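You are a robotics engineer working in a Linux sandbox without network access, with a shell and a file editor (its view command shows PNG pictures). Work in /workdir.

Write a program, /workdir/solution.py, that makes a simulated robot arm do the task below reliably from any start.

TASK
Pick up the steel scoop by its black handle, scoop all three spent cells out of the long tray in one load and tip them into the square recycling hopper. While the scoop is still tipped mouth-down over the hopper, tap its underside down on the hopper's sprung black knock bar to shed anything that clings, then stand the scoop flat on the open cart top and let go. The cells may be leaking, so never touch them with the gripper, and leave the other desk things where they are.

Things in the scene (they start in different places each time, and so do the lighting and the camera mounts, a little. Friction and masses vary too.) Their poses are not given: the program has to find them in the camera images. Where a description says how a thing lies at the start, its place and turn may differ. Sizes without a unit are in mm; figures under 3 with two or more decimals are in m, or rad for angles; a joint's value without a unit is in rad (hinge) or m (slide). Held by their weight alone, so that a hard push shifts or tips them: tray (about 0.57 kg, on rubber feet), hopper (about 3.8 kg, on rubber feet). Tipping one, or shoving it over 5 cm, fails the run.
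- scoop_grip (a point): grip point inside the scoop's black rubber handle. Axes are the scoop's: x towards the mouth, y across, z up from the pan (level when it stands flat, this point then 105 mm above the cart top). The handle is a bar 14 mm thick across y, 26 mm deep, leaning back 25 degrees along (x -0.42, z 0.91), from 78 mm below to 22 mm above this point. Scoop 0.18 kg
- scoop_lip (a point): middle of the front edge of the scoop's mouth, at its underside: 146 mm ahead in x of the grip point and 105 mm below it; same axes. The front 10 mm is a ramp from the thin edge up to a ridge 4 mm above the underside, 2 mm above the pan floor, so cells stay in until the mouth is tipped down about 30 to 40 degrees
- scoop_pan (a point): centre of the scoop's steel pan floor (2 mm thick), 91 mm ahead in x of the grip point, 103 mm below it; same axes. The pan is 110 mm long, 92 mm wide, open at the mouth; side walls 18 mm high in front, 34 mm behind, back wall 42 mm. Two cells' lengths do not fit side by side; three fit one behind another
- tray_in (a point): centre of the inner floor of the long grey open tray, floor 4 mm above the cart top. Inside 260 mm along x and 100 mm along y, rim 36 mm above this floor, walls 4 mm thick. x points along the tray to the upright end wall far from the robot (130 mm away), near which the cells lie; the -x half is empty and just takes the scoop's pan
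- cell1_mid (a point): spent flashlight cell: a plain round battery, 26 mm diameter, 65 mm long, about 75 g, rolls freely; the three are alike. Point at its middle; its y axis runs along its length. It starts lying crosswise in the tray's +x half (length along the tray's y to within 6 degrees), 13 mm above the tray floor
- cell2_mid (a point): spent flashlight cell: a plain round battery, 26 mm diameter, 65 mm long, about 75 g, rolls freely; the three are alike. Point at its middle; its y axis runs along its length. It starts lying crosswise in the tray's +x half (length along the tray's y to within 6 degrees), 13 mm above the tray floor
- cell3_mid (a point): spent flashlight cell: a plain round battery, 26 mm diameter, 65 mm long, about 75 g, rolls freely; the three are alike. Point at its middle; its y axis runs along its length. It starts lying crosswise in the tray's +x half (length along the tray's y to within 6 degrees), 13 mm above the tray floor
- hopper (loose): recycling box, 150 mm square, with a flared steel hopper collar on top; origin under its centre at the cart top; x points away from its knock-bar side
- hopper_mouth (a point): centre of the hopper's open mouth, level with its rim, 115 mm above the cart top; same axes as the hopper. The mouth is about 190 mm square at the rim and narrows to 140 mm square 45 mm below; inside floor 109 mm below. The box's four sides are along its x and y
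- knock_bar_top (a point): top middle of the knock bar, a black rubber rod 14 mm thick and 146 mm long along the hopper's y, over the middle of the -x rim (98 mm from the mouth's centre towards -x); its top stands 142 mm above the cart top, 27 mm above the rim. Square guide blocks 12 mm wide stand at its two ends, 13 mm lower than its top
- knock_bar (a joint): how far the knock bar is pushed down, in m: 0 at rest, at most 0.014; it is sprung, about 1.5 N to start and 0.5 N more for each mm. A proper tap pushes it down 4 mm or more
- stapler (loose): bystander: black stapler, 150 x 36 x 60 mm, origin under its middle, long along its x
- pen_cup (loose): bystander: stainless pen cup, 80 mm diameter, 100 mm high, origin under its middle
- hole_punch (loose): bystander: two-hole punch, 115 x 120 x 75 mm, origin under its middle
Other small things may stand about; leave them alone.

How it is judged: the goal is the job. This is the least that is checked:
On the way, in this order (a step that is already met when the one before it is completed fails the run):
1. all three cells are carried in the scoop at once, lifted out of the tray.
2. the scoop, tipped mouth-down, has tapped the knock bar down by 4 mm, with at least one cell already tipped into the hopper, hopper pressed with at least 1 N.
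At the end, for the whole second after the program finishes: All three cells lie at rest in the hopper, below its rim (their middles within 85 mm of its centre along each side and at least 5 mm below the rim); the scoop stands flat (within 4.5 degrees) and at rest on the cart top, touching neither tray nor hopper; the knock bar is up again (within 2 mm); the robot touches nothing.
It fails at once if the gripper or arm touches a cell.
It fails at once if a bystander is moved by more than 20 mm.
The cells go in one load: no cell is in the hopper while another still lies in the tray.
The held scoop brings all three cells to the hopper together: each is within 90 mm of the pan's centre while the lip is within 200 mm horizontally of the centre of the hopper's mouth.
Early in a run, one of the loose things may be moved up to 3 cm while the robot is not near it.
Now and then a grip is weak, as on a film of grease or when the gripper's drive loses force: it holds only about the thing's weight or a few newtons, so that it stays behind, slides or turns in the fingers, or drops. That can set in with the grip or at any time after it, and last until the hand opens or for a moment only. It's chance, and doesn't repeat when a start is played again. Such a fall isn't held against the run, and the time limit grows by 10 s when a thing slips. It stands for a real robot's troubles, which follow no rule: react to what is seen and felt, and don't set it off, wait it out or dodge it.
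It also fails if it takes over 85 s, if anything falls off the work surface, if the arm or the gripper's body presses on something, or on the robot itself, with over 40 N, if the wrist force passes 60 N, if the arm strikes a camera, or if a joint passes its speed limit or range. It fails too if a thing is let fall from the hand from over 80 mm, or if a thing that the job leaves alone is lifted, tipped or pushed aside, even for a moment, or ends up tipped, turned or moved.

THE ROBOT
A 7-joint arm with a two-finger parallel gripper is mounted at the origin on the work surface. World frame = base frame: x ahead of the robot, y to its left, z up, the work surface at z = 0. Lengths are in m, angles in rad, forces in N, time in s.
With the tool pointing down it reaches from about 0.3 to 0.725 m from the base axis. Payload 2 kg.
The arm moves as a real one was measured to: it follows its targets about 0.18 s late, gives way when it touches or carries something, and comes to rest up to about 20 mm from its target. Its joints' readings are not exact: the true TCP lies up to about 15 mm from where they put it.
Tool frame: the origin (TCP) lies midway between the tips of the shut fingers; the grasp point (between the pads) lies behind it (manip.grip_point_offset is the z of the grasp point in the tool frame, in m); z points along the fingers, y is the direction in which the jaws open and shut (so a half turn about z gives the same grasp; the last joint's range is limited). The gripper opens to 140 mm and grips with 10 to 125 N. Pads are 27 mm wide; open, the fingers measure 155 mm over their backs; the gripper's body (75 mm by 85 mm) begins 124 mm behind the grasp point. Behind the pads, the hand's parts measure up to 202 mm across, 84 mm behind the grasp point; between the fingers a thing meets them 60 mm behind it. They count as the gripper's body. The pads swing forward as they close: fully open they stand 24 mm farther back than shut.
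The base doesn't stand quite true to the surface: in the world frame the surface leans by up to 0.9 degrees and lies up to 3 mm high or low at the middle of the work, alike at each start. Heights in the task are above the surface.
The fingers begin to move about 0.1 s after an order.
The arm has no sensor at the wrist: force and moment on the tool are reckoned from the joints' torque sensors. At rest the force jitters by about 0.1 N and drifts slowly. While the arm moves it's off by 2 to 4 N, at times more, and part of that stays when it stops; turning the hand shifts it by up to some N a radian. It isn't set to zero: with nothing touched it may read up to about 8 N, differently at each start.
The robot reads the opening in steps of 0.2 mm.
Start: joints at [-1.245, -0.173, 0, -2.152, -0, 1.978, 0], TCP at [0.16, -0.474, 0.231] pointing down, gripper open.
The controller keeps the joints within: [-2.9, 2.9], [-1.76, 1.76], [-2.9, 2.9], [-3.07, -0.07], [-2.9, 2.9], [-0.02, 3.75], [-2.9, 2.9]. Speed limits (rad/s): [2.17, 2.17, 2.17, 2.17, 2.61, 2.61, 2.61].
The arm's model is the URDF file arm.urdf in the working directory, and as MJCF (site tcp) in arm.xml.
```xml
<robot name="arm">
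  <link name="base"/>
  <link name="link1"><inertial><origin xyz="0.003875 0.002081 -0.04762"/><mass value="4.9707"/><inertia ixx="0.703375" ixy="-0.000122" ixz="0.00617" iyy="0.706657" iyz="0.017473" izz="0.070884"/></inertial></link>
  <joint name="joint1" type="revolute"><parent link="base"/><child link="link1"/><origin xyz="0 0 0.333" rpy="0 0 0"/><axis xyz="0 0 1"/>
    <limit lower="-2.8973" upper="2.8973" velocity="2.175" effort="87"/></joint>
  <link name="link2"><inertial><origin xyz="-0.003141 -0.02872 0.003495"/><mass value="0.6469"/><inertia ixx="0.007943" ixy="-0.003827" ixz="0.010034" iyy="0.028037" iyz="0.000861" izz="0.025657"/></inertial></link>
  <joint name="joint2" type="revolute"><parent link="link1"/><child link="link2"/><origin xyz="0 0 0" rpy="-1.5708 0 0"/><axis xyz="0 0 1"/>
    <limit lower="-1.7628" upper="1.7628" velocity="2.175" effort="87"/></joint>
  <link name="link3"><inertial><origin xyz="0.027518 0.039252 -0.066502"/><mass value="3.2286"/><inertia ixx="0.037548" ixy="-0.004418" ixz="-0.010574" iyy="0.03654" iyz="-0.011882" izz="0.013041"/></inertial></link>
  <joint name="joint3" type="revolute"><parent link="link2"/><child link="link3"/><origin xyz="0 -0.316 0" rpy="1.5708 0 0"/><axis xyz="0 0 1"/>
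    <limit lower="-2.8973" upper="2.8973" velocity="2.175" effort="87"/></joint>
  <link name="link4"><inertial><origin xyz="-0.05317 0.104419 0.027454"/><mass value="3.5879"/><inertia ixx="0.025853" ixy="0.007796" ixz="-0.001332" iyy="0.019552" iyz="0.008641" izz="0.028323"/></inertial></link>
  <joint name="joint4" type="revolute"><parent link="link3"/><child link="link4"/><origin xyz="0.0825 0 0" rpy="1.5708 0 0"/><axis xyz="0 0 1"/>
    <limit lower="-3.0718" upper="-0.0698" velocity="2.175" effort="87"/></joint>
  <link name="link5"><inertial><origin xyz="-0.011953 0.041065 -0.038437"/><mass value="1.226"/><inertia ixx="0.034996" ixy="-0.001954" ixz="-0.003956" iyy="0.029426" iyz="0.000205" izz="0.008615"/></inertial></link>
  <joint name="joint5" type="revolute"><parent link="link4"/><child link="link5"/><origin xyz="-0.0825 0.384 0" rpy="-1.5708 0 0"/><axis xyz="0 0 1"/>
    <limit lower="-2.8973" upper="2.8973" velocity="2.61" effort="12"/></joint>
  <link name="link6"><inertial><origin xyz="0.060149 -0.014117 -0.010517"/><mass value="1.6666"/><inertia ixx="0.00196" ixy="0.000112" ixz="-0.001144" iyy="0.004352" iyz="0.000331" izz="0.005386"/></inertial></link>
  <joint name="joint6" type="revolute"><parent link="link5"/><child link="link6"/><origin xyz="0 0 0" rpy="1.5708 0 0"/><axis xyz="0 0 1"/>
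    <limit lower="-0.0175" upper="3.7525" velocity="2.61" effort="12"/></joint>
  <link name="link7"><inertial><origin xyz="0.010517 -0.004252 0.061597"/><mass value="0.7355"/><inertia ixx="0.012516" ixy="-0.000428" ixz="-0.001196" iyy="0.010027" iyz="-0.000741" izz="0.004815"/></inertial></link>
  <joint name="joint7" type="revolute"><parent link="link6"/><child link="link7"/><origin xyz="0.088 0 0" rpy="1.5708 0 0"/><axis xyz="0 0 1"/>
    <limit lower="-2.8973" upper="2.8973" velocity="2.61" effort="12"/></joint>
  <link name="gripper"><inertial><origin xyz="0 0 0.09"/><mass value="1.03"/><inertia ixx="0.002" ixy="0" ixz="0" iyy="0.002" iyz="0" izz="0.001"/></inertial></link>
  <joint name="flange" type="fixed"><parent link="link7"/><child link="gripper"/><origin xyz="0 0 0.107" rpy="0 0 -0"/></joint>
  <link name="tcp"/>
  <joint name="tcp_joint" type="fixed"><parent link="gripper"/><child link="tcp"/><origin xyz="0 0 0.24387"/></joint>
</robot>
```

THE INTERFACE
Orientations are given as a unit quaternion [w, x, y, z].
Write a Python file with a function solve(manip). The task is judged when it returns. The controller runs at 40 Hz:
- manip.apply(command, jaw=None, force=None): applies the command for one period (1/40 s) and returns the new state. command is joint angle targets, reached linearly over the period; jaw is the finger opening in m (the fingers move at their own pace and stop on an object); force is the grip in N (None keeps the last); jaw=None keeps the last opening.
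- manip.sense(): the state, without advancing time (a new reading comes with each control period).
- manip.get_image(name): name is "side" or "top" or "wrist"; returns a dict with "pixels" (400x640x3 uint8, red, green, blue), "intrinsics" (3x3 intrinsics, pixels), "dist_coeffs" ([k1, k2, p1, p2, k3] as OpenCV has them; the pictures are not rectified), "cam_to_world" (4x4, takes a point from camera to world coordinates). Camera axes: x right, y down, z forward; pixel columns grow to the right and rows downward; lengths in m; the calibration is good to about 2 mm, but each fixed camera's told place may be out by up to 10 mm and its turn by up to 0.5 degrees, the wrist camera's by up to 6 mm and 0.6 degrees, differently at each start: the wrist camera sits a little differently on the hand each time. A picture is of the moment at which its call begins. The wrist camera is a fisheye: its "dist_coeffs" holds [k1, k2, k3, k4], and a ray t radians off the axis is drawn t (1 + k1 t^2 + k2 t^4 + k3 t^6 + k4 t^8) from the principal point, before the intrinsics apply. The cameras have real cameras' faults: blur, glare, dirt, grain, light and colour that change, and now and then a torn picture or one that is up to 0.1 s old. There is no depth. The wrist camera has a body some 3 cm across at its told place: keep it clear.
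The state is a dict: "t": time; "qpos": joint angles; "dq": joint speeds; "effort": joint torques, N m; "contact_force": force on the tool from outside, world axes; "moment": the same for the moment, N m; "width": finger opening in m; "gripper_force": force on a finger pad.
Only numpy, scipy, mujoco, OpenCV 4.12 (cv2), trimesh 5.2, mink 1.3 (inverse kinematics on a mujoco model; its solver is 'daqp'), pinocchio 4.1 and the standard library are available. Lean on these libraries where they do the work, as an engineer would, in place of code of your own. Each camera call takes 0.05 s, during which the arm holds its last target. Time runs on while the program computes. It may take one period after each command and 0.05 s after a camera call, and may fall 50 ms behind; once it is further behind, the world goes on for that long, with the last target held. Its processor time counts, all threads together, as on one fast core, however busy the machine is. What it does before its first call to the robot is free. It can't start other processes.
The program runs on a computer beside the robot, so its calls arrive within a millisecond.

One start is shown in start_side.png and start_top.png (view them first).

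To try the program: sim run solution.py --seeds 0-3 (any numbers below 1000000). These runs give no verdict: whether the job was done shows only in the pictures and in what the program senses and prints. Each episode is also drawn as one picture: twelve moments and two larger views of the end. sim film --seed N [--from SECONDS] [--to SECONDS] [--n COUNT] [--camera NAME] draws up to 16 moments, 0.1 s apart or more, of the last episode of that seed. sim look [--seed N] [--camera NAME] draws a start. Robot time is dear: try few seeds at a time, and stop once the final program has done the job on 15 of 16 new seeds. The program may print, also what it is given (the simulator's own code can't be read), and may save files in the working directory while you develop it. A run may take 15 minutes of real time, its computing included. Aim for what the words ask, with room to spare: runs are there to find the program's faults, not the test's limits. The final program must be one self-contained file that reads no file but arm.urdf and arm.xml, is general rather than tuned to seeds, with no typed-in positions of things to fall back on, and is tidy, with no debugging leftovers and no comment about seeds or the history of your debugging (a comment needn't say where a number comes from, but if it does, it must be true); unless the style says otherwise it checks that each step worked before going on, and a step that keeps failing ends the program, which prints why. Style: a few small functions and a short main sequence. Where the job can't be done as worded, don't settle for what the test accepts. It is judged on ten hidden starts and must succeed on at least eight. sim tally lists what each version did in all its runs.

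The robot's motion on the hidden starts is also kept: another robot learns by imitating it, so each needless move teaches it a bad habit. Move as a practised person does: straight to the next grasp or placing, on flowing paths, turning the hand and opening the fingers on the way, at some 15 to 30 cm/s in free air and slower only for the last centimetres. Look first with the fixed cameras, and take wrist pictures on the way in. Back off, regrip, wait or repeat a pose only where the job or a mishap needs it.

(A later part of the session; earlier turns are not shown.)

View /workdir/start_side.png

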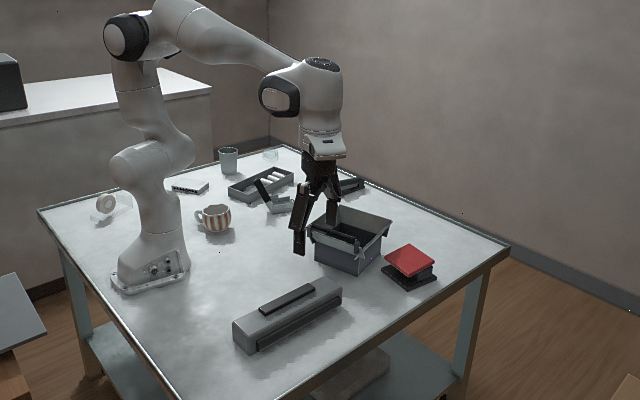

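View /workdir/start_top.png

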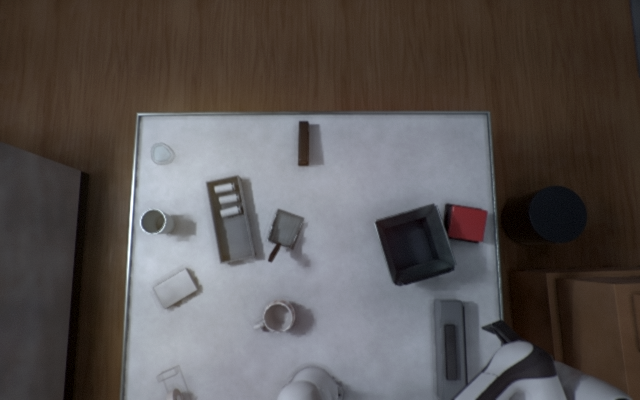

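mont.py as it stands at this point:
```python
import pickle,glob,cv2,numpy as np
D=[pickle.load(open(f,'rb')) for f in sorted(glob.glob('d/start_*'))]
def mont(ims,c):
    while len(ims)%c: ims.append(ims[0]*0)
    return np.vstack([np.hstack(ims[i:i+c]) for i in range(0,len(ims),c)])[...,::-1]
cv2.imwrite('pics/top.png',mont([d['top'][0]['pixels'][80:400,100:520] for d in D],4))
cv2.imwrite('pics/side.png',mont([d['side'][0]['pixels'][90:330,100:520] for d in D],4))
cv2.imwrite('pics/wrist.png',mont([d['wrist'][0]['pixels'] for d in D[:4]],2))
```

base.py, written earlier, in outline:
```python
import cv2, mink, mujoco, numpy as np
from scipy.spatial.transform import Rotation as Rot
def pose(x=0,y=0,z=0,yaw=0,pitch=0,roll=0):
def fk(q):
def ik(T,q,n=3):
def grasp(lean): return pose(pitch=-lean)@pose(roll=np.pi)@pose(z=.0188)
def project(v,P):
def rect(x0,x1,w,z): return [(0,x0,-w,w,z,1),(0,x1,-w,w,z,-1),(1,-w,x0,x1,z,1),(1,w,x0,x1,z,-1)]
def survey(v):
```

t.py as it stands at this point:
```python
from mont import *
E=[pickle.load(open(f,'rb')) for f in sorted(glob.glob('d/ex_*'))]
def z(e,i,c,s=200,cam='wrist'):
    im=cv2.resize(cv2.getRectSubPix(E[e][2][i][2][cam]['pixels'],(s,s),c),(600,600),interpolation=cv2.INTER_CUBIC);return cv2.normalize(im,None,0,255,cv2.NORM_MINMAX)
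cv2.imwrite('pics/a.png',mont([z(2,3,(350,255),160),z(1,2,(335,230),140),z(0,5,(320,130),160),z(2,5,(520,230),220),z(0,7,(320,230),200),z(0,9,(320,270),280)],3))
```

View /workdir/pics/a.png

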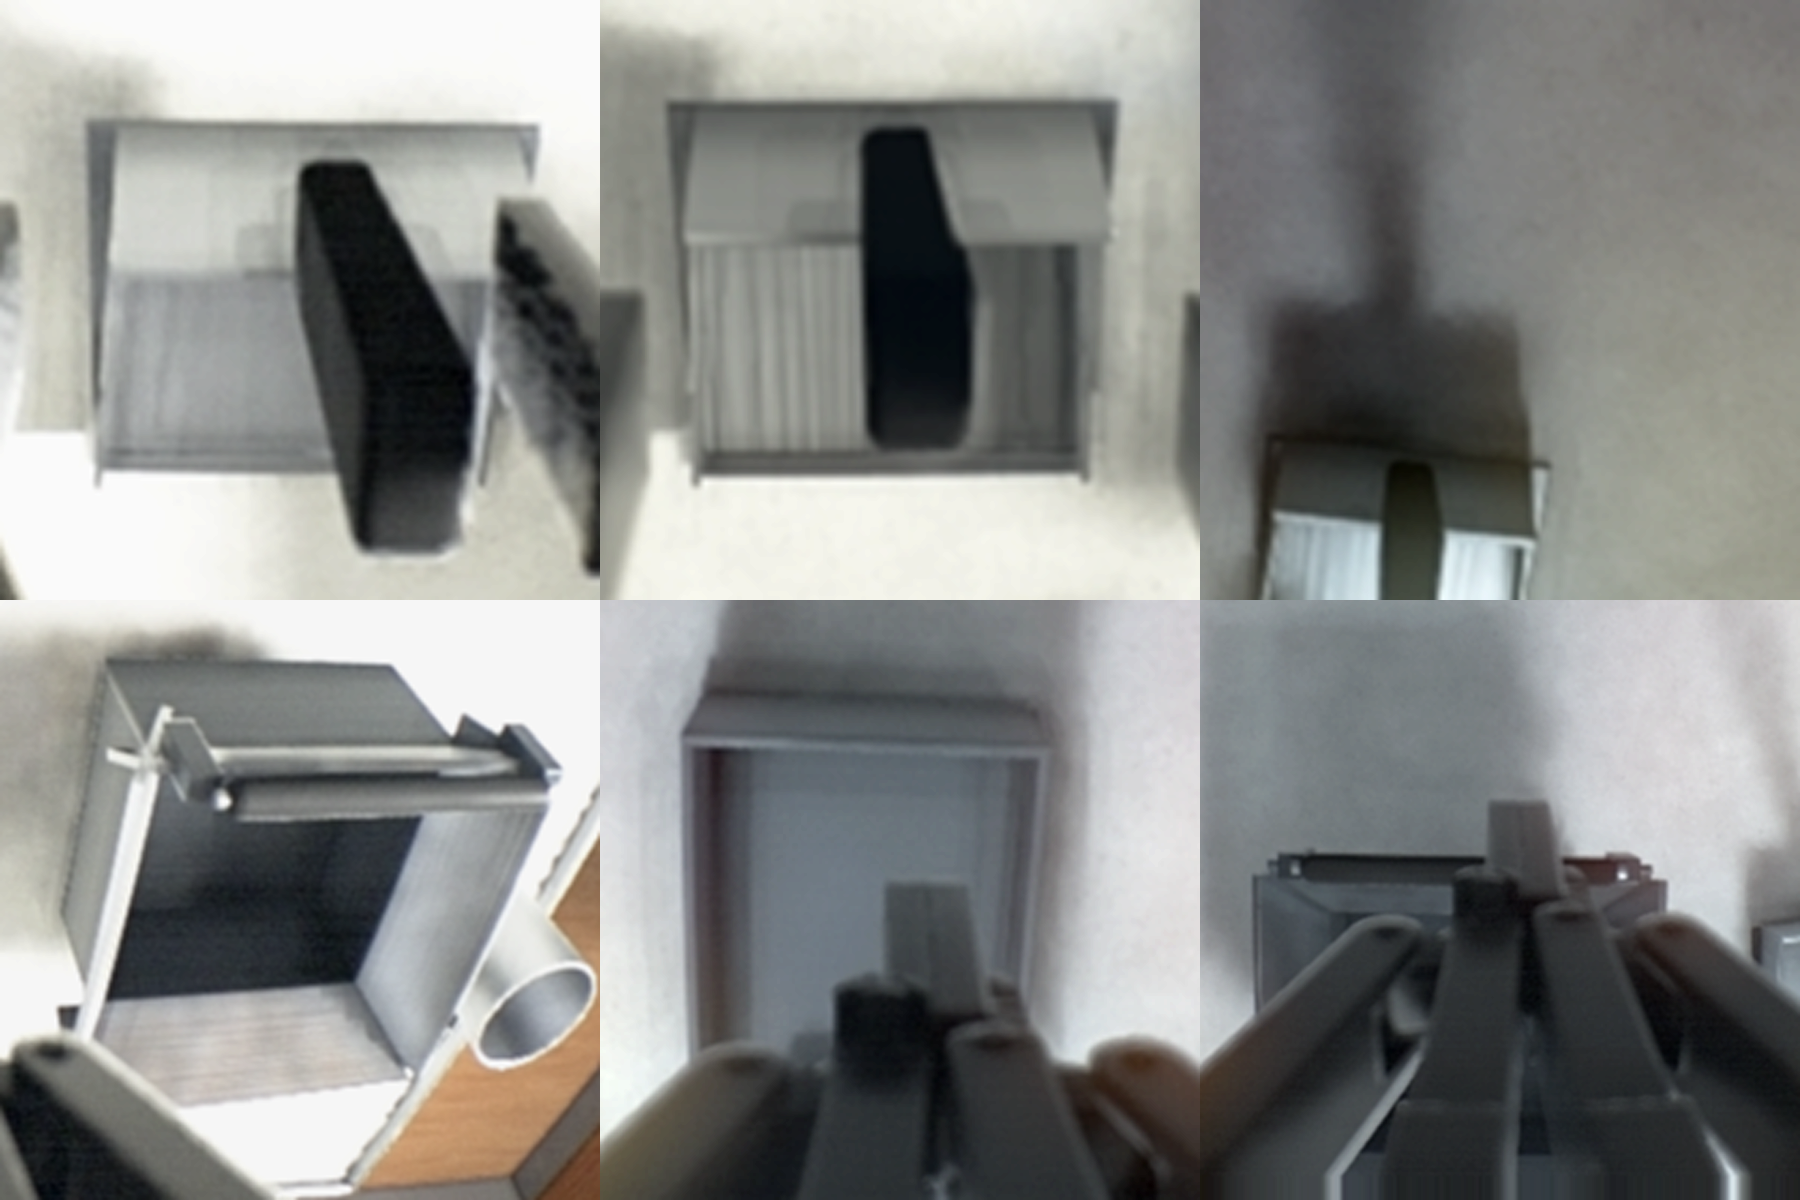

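```bash
cd /workdir; cat > p0.py <<'E'
"""Scoop three cells out of the tray, tip them into the hopper, tap the knock bar, park the scoop.

Poses are 4x4 matrices.  The scoop's frame is at its lip; those of the tray and the hopper are on
the cart top under their centres.  A positive pitch tips the scoop's mouth down.
"""
from itertools import product

import cv2
import mink
import mujoco
import numpy as np
from numpy import radians
from numpy.linalg import inv, norm
from scipy.spatial import ConvexHull
from scipy.spatial.transform import Rotation

cv2.setNumThreads(1)


# ---------------------------------------------------------------- geometry

def pose(x=0.0, y=0.0, z=0.0, yaw=0.0, pitch=0.0, roll=0.0):
    T = np.eye(4)
    T[:3, :3] = Rotation.from_euler("ZYX", [yaw, pitch, roll]).as_matrix()
    T[:3, 3] = x, y, z
    return T


def coords(T):
    """The arguments of pose() that give T."""
    return np.r_[T[:3, 3], Rotation.from_matrix(T[:3, :3]).as_euler("ZYX")]


def transform(T, points):
    return points @ T[:3, :3].T + T[:3, 3]


def spread(mm, degrees):
    """Uncertainty of a pose along x, y, z and in yaw, pitch, roll."""
    return np.r_[np.array(mm) / 1000, radians(degrees)]


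def ring(x0, x1, half_width, z):
    corners = [(x0, -half_width, z), (x1, -half_width, z), (x1, half_width, z), (x0, half_width, z)]
    return [(corners[i - 1], corners[i]) for i in range(4)]


def box(x0, x1, half_width, z0, z1):
    low, high = ring(x0, x1, half_width, z0), ring(x0, x1, half_width, z1)
    return low + high + [(a[0], b[0]) for a, b in zip(low, high)]


def walls(*rings):
    """The four solids that the corresponding sides of some rings span."""
    return [list(sides) for sides in zip(*rings)]


class Shape:
    """A thing's edges, cut into short pieces, and the convex solids that hide them (given in mm)."""

    def __init__(self, edges, solids, piece):
        cuts = [np.linspace(a, b, max(1, round(norm(b - a) / piece)) + 1) for a, b in np.array(edges, float)]
        self.pieces = np.concatenate([np.stack([c[:-1], c[1:]], 1) for c in cuts]) / 1000
        self.solids = [np.unique(ConvexHull(np.reshape(s, (-1, 3)) / 1000).equations.round(6), axis=0)
                       for s in solids]

    def hides(self, points, eye):
        hidden = np.zeros(len(points), bool)
        for planes in self.solids:
            slope = (eye - points) @ planes[:, :3].T + 1e-12
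            cross = -(points @ planes[:, :3].T + planes[:, 3] + 0.0004) / slope
            hidden |= np.where(slope < 0, cross, 0).max(1) < np.where(slope > 0, cross, 1).min(1)
        return hidden


HANDLE = pose(-0.146, 0, 0.105, pitch=radians(-25))     # grip point, z along the handle
HANDLE_EDGES = list(1000 * transform(HANDLE, np.array(box(-13, 13, 7, -78, 22)) / 1000))
SCOOP = Shape(ring(-110, 0, 46, 0) + 2 * HANDLE_EDGES + [((-108, -40, 42), (-108, 40, 42))]
              + [((-110, y, 2), (-110, y, 42)) for y in (-40, 40)],
              [HANDLE_EDGES, box(-110, -108, 40, 0, 42)]
              + [[(-110, 40 * s, 0), (-110, 40 * s, 34), (-55, 43 * s, 34), (0, 46 * s, 18), (0, 46 * s, 0),
                  (0, 44 * s, 0), (0, 44 * s, 18)] for s in (-1, 1)], 13)
TRAY_RINGS = [ring(-134, 134, 54, 40), ring(-130, 130, 50, 40), ring(-134, 134, 54, 2), ring(-130, 130, 50, 4)]
TRAY = Shape(box(-134, 134, 54, 2, 40) + TRAY_RINGS[1] + TRAY_RINGS[3], walls(*TRAY_RINGS), 17)
COLLAR_RINGS = [ring(-97, 97, 97, 115), ring(-70, 70, 70, 70), ring(-94, 94, 94, 115), ring(-73, 73, 73, 70)]
BAR_EDGES = [((-98 + dx, -73, 135 + dz), (-98 + dx, 73, 135 + dz)) for dx, dz in ((-6.3, -3), (6.3, 3))]
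HOPPER = Shape(box(-75, 75, 75, 2, 70) + COLLAR_RINGS[0] + COLLAR_RINGS[1] + BAR_EDGES,
               walls(*COLLAR_RINGS) + [box(-75, 75, 75, 2, 70), box(-102, -94, 73, 131, 139)], 22)
E
cat > p1.py <<'E'


# ---------------------------------------------------------------- vision

class View:
    """One picture with its camera.  `blind` are pixel polygons and `screen` a (shape, pose) in the way."""

    def __init__(self, shot, blind=(), screen=None):
        self.K, self.dist, self.camera = (np.array(shot[k], float) for k in
                                          ("intrinsics", "dist_coeffs", "cam_to_world"))
        self.image = cv2.log(cv2.cvtColor(shot["pixels"].astype(np.float32), cv2.COLOR_RGB2GRAY) + 15)
        self.clear = np.zeros_like(self.image)
        self.clear[3:-3, 3:-3] = 1
        for polygon in blind:
            cv2.fillPoly(self.clear, [np.int32(polygon)], 0)
        self.screen = screen

    def project(self, points):
        local = transform(inv(self.camera), points).reshape(-1, 3)
        flat = local[:, :2] / np.maximum(local[:, 2:], 1e-3)
        if len(self.dist) == 4:
            pixels = cv2.fisheye.distortPoints(flat[None], self.K, self.dist)
        else:
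            pixels = cv2.projectPoints(local, np.zeros(3), np.zeros(3), self.K, self.dist)[0]
        return pixels.reshape(*points.shape[:-1], 2)

    def plan(self, T, size, step):
        """A fixed camera's picture redrawn on T's xy plane: `size` pixels of `step` m from its origin."""
        H = (inv(self.camera) @ T)[:3, [0, 1, 3]] * [step, step, 1]
        maps = cv2.initUndistortRectifyMap(self.K, self.dist, inv(H), np.eye(3), size, cv2.CV_16SC2)
        return cv2.remap(self.image, *maps, cv2.INTER_LINEAR, borderMode=cv2.BORDER_REPLICATE)

    def visible_pieces(self, shape, T):
        ends = transform(T, shape.pieces)
        pixels = self.project(ends)
        seen = (sample(self.clear, pixels).min(1) > 0.5) & (norm(pixels[:, 1] - pixels[:, 0], axis=1) > 1.5)
        for solid, at in [(shape, T)] + ([self.screen] if self.screen else []):
            seen &= ~solid.hides(transform(inv(at), ends.mean(1)), (inv(at) @ self.camera)[:3, 3])
        return shape.pieces[seen], pixels[seen]


def sample(image, pixels):
    return cv2.remap(image, pixels.astype(np.float32), None, cv2.INTER_LINEAR, borderMode=cv2.BORDER_REPLICATE)


def edges_near(view, pixels, normals, reach):
    """Offsets and strengths (0 to 1) of the clearest picture edges that run beside each piece."""
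    steps = np.arange(-reach - 2, reach + 3.0)
    along = pixels[:, :1] + np.linspace(0.1, 0.9, 6)[:, None] * (pixels[:, 1:] - pixels[:, :1])
    grid = along[:, :, None] + steps[:, None] * normals[:, None, None]
    profile = sample(view.image, grid.reshape(len(grid), -1, 2)).reshape(grid.shape[:3]).mean(1)
    slope = abs(profile[:, 2:] - profile[:, :-2]) / 2
    before, here, after = slope[:, :-2], slope[:, 1:-1], slope[:, 2:]
    offset = steps[2:-2] + np.clip((after - before) / (2 * (2 * here - before - after) + 1e-9), -1, 1)
    strength = (here > before) * (here >= after) * here ** 1.5 / (here ** 1.5 + 0.025 ** 1.5)
    best = np.argsort(-strength, 1)[:, :3 + reach // 6]
    return np.take_along_axis(offset, best, 1), np.take_along_axis(strength, best, 1)


TRIALS = np.random.default_rng(0).uniform(-1, 1, (3000, 6)) * np.linspace(0, 2.5 ** 3, 3000)[:, None] ** (1 / 3)


def fit(view, shape, guess, sigma):
    """Lay a shape's edges on the picture's, some `sigma` from `guess`.  Returns pose and match (0 to 1)."""
    x, match = np.zeros(6), 0.0
    for trials, widths in ((TRIALS, (4, 3, 2, 1.5, 1.2, 1)), (TRIALS[::10] / 6, (2, 1.5, 1, 0.8, 0.8))):
        pieces, pixels = view.visible_pieces(shape, guess @ pose(*x * sigma))
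        if len(pieces) < 10:
            return guess, 0.0
        normals = (pixels[:, 1] - pixels[:, 0]) @ [[0, 1], [-1, 0]]
        normals /= norm(normals, axis=1, keepdims=True)
        nudged = view.project(np.array([transform(guess @ pose(*(x + d) * sigma), pieces.mean(1))
                                        for d in 0.01 * np.eye(7, 6)]))
        J = ((nudged[:6] - nudged[6]) * normals).sum(2) / 0.01
        shifts = trials @ J
        reach = int(min(abs(shifts).max(), 90)) + 5
        offset, strength = edges_near(view, pixels, normals, reach)

        def support(shift, width):
            return strength / (1 + ((shift[..., None] - offset) / (2 * width)) ** 2) ** 2

        table = support(np.arange(-reach, reach + 1.0)[:, None], widths[0] / 2).max(2)
        rows = np.clip(np.rint(shifts).astype(int) + reach, 0, 2 * reach)
        moves = trials[np.argsort(-table[rows, np.arange(len(pieces))].sum(1))[:24]]
        for width in widths:
            weight = support(moves @ J, width) ** 2
            weight /= (weight.sum(2, keepdims=True) + 0.15) * (1.5 * width) ** 2
            normal_matrix = (J * weight.sum(2)[:, None]) @ J.T + np.eye(6)
            moves = np.linalg.solve(normal_matrix, ((weight * offset).sum(2) @ J.T - x)[..., None])[..., 0]
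        scores = support(moves @ J, 1).max(2).sum(1)
        best = np.argmax(scores - 0.3 * ((x + moves) ** 2).sum(1))
        x, match = x + moves[best], scores[best] / len(pieces)
    return guess @ pose(*x * sigma), match
E
cat > vis.py <<'E'
import cv2,numpy as np
def draw(shot,v,items,crop=None,S=3):
    im=cv2.resize(cv2.normalize(shot['pixels'],None,0,255,cv2.NORM_MINMAX),None,fx=S,fy=S,interpolation=cv2.INTER_CUBIC);A=[]
    for (sh,T),c in zip(items,[(255,0,0),(0,255,0),(0,100,255)]):
        _,px=v.visible_pieces(sh,T);px=(px+.5)*S-.5;A+=list(px.reshape(-1,2))
        for a,b in px:cv2.line(im,tuple(np.int32((a*.8+b*.2)*16)),tuple(np.int32((b*.8+a*.2)*16)),c,1,16,4)
    if crop:
        A=np.array(A or [[960,600]]);c=(A.min(0)+A.max(0))/2;s=int(np.ptp(A,axis=0).max())+50
        im=cv2.resize(cv2.getRectSubPix(im,(s,s),tuple(c)),(crop,crop),interpolation=cv2.INTER_AREA)
    return im
E
cat > t.py <<'E'
exec(open('p0.py').read()+open('p1.py').read())
from mont import *
from vis import draw
from base import fk
import time
np.set_printoptions(precision=1,suppress=True,linewidth=170)
U=np.array([1e3]*3+[57.3]*3)
SHUT=[[(110,400),(250,275),(285,272),(290,250),(306,250),(306,218),(370,218),(392,250),(402,268),(450,275),(600,400)]]
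OPEN=[[(100,400),(175,275),(215,255),(245,218),(285,218),(280,300),(320,400)],[(385,218),(425,218),(470,270),(515,270),(630,400),(405,400),(410,310),(385,270)]]
E=[pickle.load(open(f,'rb')) for f in sorted(glob.glob('d/ex_*'))];ims=[]
for e,(P,log,pics) in enumerate(E):
    v=View(pics[0][2]['top'])
    for k,sh in (('scoop',SCOOP),('tray',TRAY),('hopper',HOPPER)):
        P[k],m=fit(v,sh,P[k],spread((4,4,3),(2,.3,.3)));print('top',k,coords(P[k])*U,round(m,2))
    for i,k in ((1,'scoop'),(2,'scoop'),(3,'scoop'),(5,'hopper'),(6,'tray'),(7,'tray'),(8,'hopper'),(9,'hopper')):
        shot=pics[i][2]['wrist'];v=View(shot,OPEN if i<4 else SHUT);sh=dict(scoop=SCOOP,tray=TRAY,hopper=HOPPER)[k];H=fk(pics[i][1]['qpos'])
        if i>3 and e:
            T,m=fit(v,SCOOP,H@G,spread((3,3,3),(.5,2,.5)));print('      held',coords(inv(H@G)@T)*U,round(m,2))
            if i==6:ims.append(draw(shot,v,[(SCOOP,T)],450))
            v.screen=SCOOP,T
        t=time.time();T,m=fit(v,sh,P[k],spread((15,15,6),(2,1,1)));print(pics[i][0],k,coords(T)*U,round(m,2),round(time.time()-t,3))
        if i==3:
            c=coords(pose(roll=np.pi)@inv(H)@T);G=pose(roll=np.pi)@pose(c[0],0,c[2],0,c[4],0)
        if i in(1,2,5,7,9) and (e or i!=5):ims.append(draw(shot,v,[(sh,T)],450))
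cv2.imwrite('pics/a.png',mont(ims,4))
E
python3 t.py
```

View /workdir/pics/a.png

```text
top scoop [439.5  60.    0.    6.1   0.   -0. ] 0.13
top tray [457.7 329.3   0.9  19.2   0.   -0.1] 0.67
top hopper [ 596.9 -166.2   -1.7   -2.9    0.     0. ] 0.75
s1 scoop [444.3  67.3   0.3   6.4   0.   -0. ] 0.21 0.004
s2 scoop [449.4  46.9   0.4   6.    0.1  -0.1] 0.08 0.01
s3 scoop [447.3  45.9   0.2   6.    0.   -0.1] 0.05 0.007
lift hopper [ 616.5 -187.6   12.1   -3.1   -1.2    0.8] 0.72 0.009
t1 tray [490.2 312.    6.7  18.2   0.1  -0.5] 0.67 0.008
t2 tray [488.1 314.6   5.7  18.2   0.2  -0.5] 0.68 0.007
h1 hopper [ 612.4 -193.5    2.4   -2.9    0.5   -0.3] 0.79 0.005
h2 hopper [ 596.9 -166.2   -1.7   -2.9    0.     0. ] 0.0 0.002
top scoop [528.6  -7.6  -0.1  -6.4   0.    0. ] 0.13
top tray [ 463.8 -343.8   -1.3  -32.3    0.1   -0.1] 0.62
top hopper [618.6 250.8  -1.5 -15.    0.   -0.1] 0.77
s1 scoop [572.8  -6.5   3.7  -8.3   0.    0.2] 0.11 0.004
s2 scoop [571.2  -9.6   5.2  -8.1  -0.1   0.3] 0.11 0.008
s3 scoop [570.3  -9.2   5.   -8.2   0.1   0.3] 0.1 0.006
      held [-0.7 -0.8 -0.3  0.1 -0.1  0.1] 0.11
lift hopper [632.8 271.2   8.2 -15.9  -0.1  -1.1] 0.73 0.009
      held [-0.3  0.3 -1.1 -0.   4.   0.2] 0.14
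t1 tray [ 455.5 -364.6    7.3  -33.7    0.1    0.1] 0.73 0.008
      held [-0.8 -1.  -0.7  0.  -0.3  0.1] 0.12
t2 tray [ 458.2 -362.7    3.5  -33.5    0.1   -0.4] 0.64 0.009
      held [-0.2  4.9 -1.  -0.4  2.2 -0.3] 0.14
h1 hopper [635.8 261.9   1.  -15.5   0.7  -0.2] 0.53 0.005
      held [-0.3 -4.6 -0.2  0.4 -2.4  0.3] 0.26
h2 hopper [618.6 250.8  -1.5 -15.    0.   -0.1] 0.0 0.001
top scoop [437.7  93.8  -0.2   6.    0.   -0. ] 0.18
top tray [ 437.5 -289.3   -1.4  -29.9    0.    -0.1] 0.57
top hopper [568.1 338.2  -0.4   7.6   0.    0. ] 0.69
s1 scoop [483.2  98.    3.8   5.1   0.    0.1] 0.07 0.005
s2 scoop [482.4  98.    5.2   5.4   0.    0.1] 0.08 0.011
s3 scoop [481.   97.9   5.4   5.2   0.    0.1] 0.08 0.008
      held [ 1.1 -0.3  0.7  0.1  1.2 -0.1] 0.04
lift hopper [572.9 333.1   7.6   7.9   0.2   0.2] 0.69 0.01
      held [ 0.9 -0.3  0.6  0.   2.2 -0.1] 0.13
t1 tray [ 432.  -313.8    2.   -30.8    0.     0.2] 0.64 0.008
      held [ 1.   0.5  0.4  0.1  4.4 -0.1] 0.1
t2 tray [ 437.5 -306.2   -1.4  -29.8    0.3    0.2] 0.63 0.007
      held [-0.7  1.1  1.8  0.1 -3.  -0.2] 0.1
h1 hopper [577.6 336.1   9.1   6.    0.3   0.1] 0.68 0.005
      held [ 1.8  0.7  1.4  0.2  1.9 -0.2] 0.11
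h2 hopper [575.5 324.9   0.9   8.2  -0.2   0.1] 0.74 0.004
```

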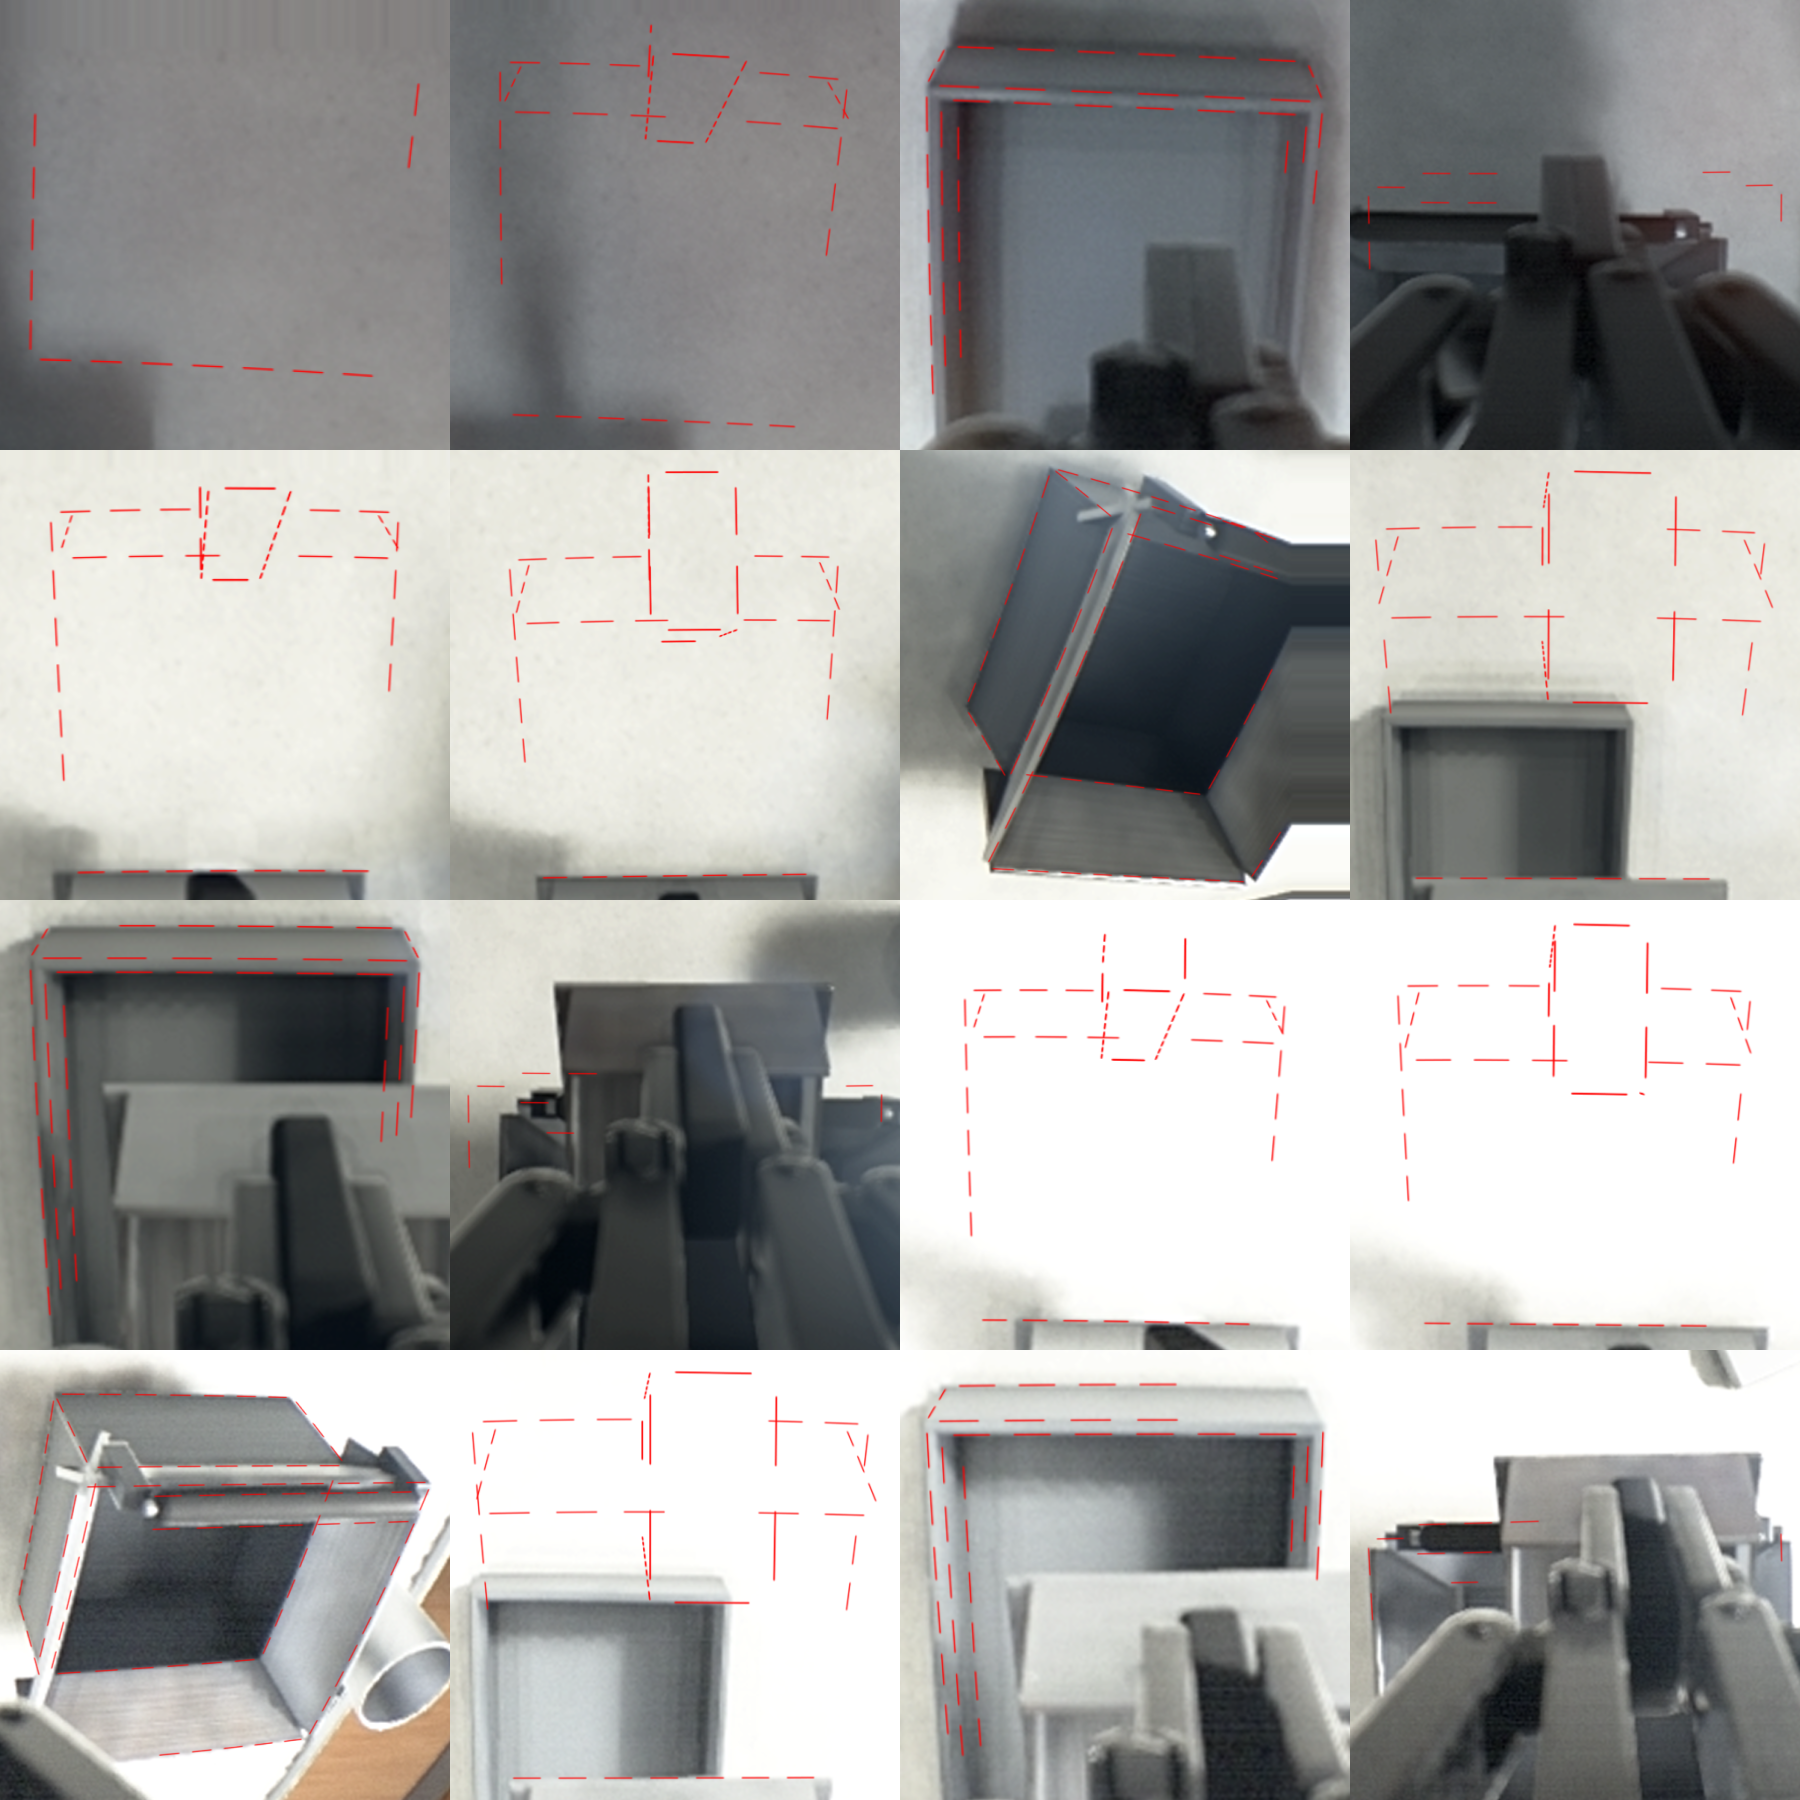

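```bash
cd /workdir; sed -i "s/^    v=View(pics\[0\]\[2\]\['top'\])/&;P['scoop']=P['scoop']@pose(.146)/; s/if i in(1,2,5,7,9) and (e or i!=5)/if i in(1,2,3,7) and (e or i<3)/" t.py; python3 t.py
```

View /workdir/pics/a.png

```text
top scoop [588.7  77.3  -0.2   8.5   0.    0. ] 0.71
top tray [457.7 329.3   0.9  19.2   0.   -0.1] 0.67
top hopper [ 596.9 -166.2   -1.7   -2.9    0.     0. ] 0.75
s1 scoop [613.4  54.3  -4.9   7.2   0.5  -0.6] 0.38 0.009
s2 scoop [603.7  95.5   2.   11.   -0.4   0.3] 0.4 0.014
s3 scoop [609.8  52.7   1.9   8.6   0.7  -0.8] 0.37 0.011
lift hopper [ 616.5 -187.6   12.1   -3.1   -1.2    0.8] 0.72 0.01
t1 tray [490.2 312.    6.7  18.2   0.1  -0.5] 0.67 0.008
t2 tray [488.1 314.6   5.7  18.2   0.2  -0.5] 0.68 0.007
h1 hopper [ 612.4 -193.5    2.4   -2.9    0.5   -0.3] 0.79 0.005
h2 hopper [ 596.9 -166.2   -1.7   -2.9    0.     0. ] 0.0 0.002
top scoop [675.  -27.4  -0.2  -9.5  -0.   -0. ] 0.74
top tray [ 463.8 -343.8   -1.3  -32.3    0.1   -0.1] 0.62
top hopper [618.6 250.8  -1.5 -15.    0.   -0.1] 0.77
s1 scoop [680.  -26.8   8.5  -8.5  -1.    0.2] 0.8 0.009
s2 scoop [678.  -23.5   9.8  -7.8  -0.1   0.2] 0.76 0.012
s3 scoop [680.9 -22.9   6.4  -7.6  -1.1   0.2] 0.78 0.012
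      held [-3.5  1.9 -0.3 -0.2  1.6  0.1] 0.71
lift hopper [632.8 271.2   8.2 -15.9  -0.1  -1.1] 0.73 0.009
      held [-2.9  2.4  0.1 -0.1  0.6  0.2] 0.57
t1 tray [ 455.6 -364.9    5.8  -33.7    0.1    0.1] 0.72 0.008
      held [-2.8  2.4  0.2 -0.1  0.4  0.2] 0.59
t2 tray [ 458.2 -362.7    3.4  -33.5    0.1   -0.4] 0.68 0.007
      held [-3.6  1.8 -0.5 -0.2  1.7 -0.1] 0.68
h1 hopper [635.8 262.2   1.2 -15.3   0.6  -0.3] 0.59 0.005
      held [-2.8  2.4 -0.3  0.   1.4  0.1] 0.76
h2 hopper [618.6 250.8  -1.5 -15.    0.   -0.1] 0.0 0.001
top scoop [576.1 108.6  -0.8   4.1   0.1   0.1] 0.74
top tray [ 437.5 -289.3   -1.4  -29.9    0.    -0.1] 0.57
top hopper [568.1 338.2  -0.4   7.6   0.    0. ] 0.69
s1 scoop [598.4 124.5  -8.3   5.2  -0.1  -0.3] 0.72 0.009
s2 scoop [596.4  87.3   0.5   2.8   0.2   0.1] 0.43 0.012
s3 scoop [577.4  87.3   0.8   2.3  -0.    0.2] 0.27 0.011
      held [ 0.1  0.9 -0.8  0.  -0.3  0. ] 0.19
lift hopper [572.9 333.1   7.6   7.9   0.2   0.2] 0.69 0.01
      held [ 0.  -4.8 -0.1  0.3  0.4  0.1] 0.28
t1 tray [ 431.8 -313.6    2.3  -31.     0.1    0.5] 0.66 0.008
      held [-2.6 -0.  -1.   0.  -1.8  0.2] 0.38
t2 tray [ 434.5 -309.4    3.8  -31.     0.1   -0.8] 0.65 0.007
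      held [ 1.1  1.5  2.8 -0.   2.  -0.2] 0.41
h1 hopper [580.1 354.6   3.5   6.9   0.3   0.1] 0.61 0.004
      held [-3.6  0.3 -1.  -0.1 -2.3 -0.1] 0.12
h2 hopper [575.5 324.9   0.9   8.2  -0.2   0.1] 0.74 0.004
```

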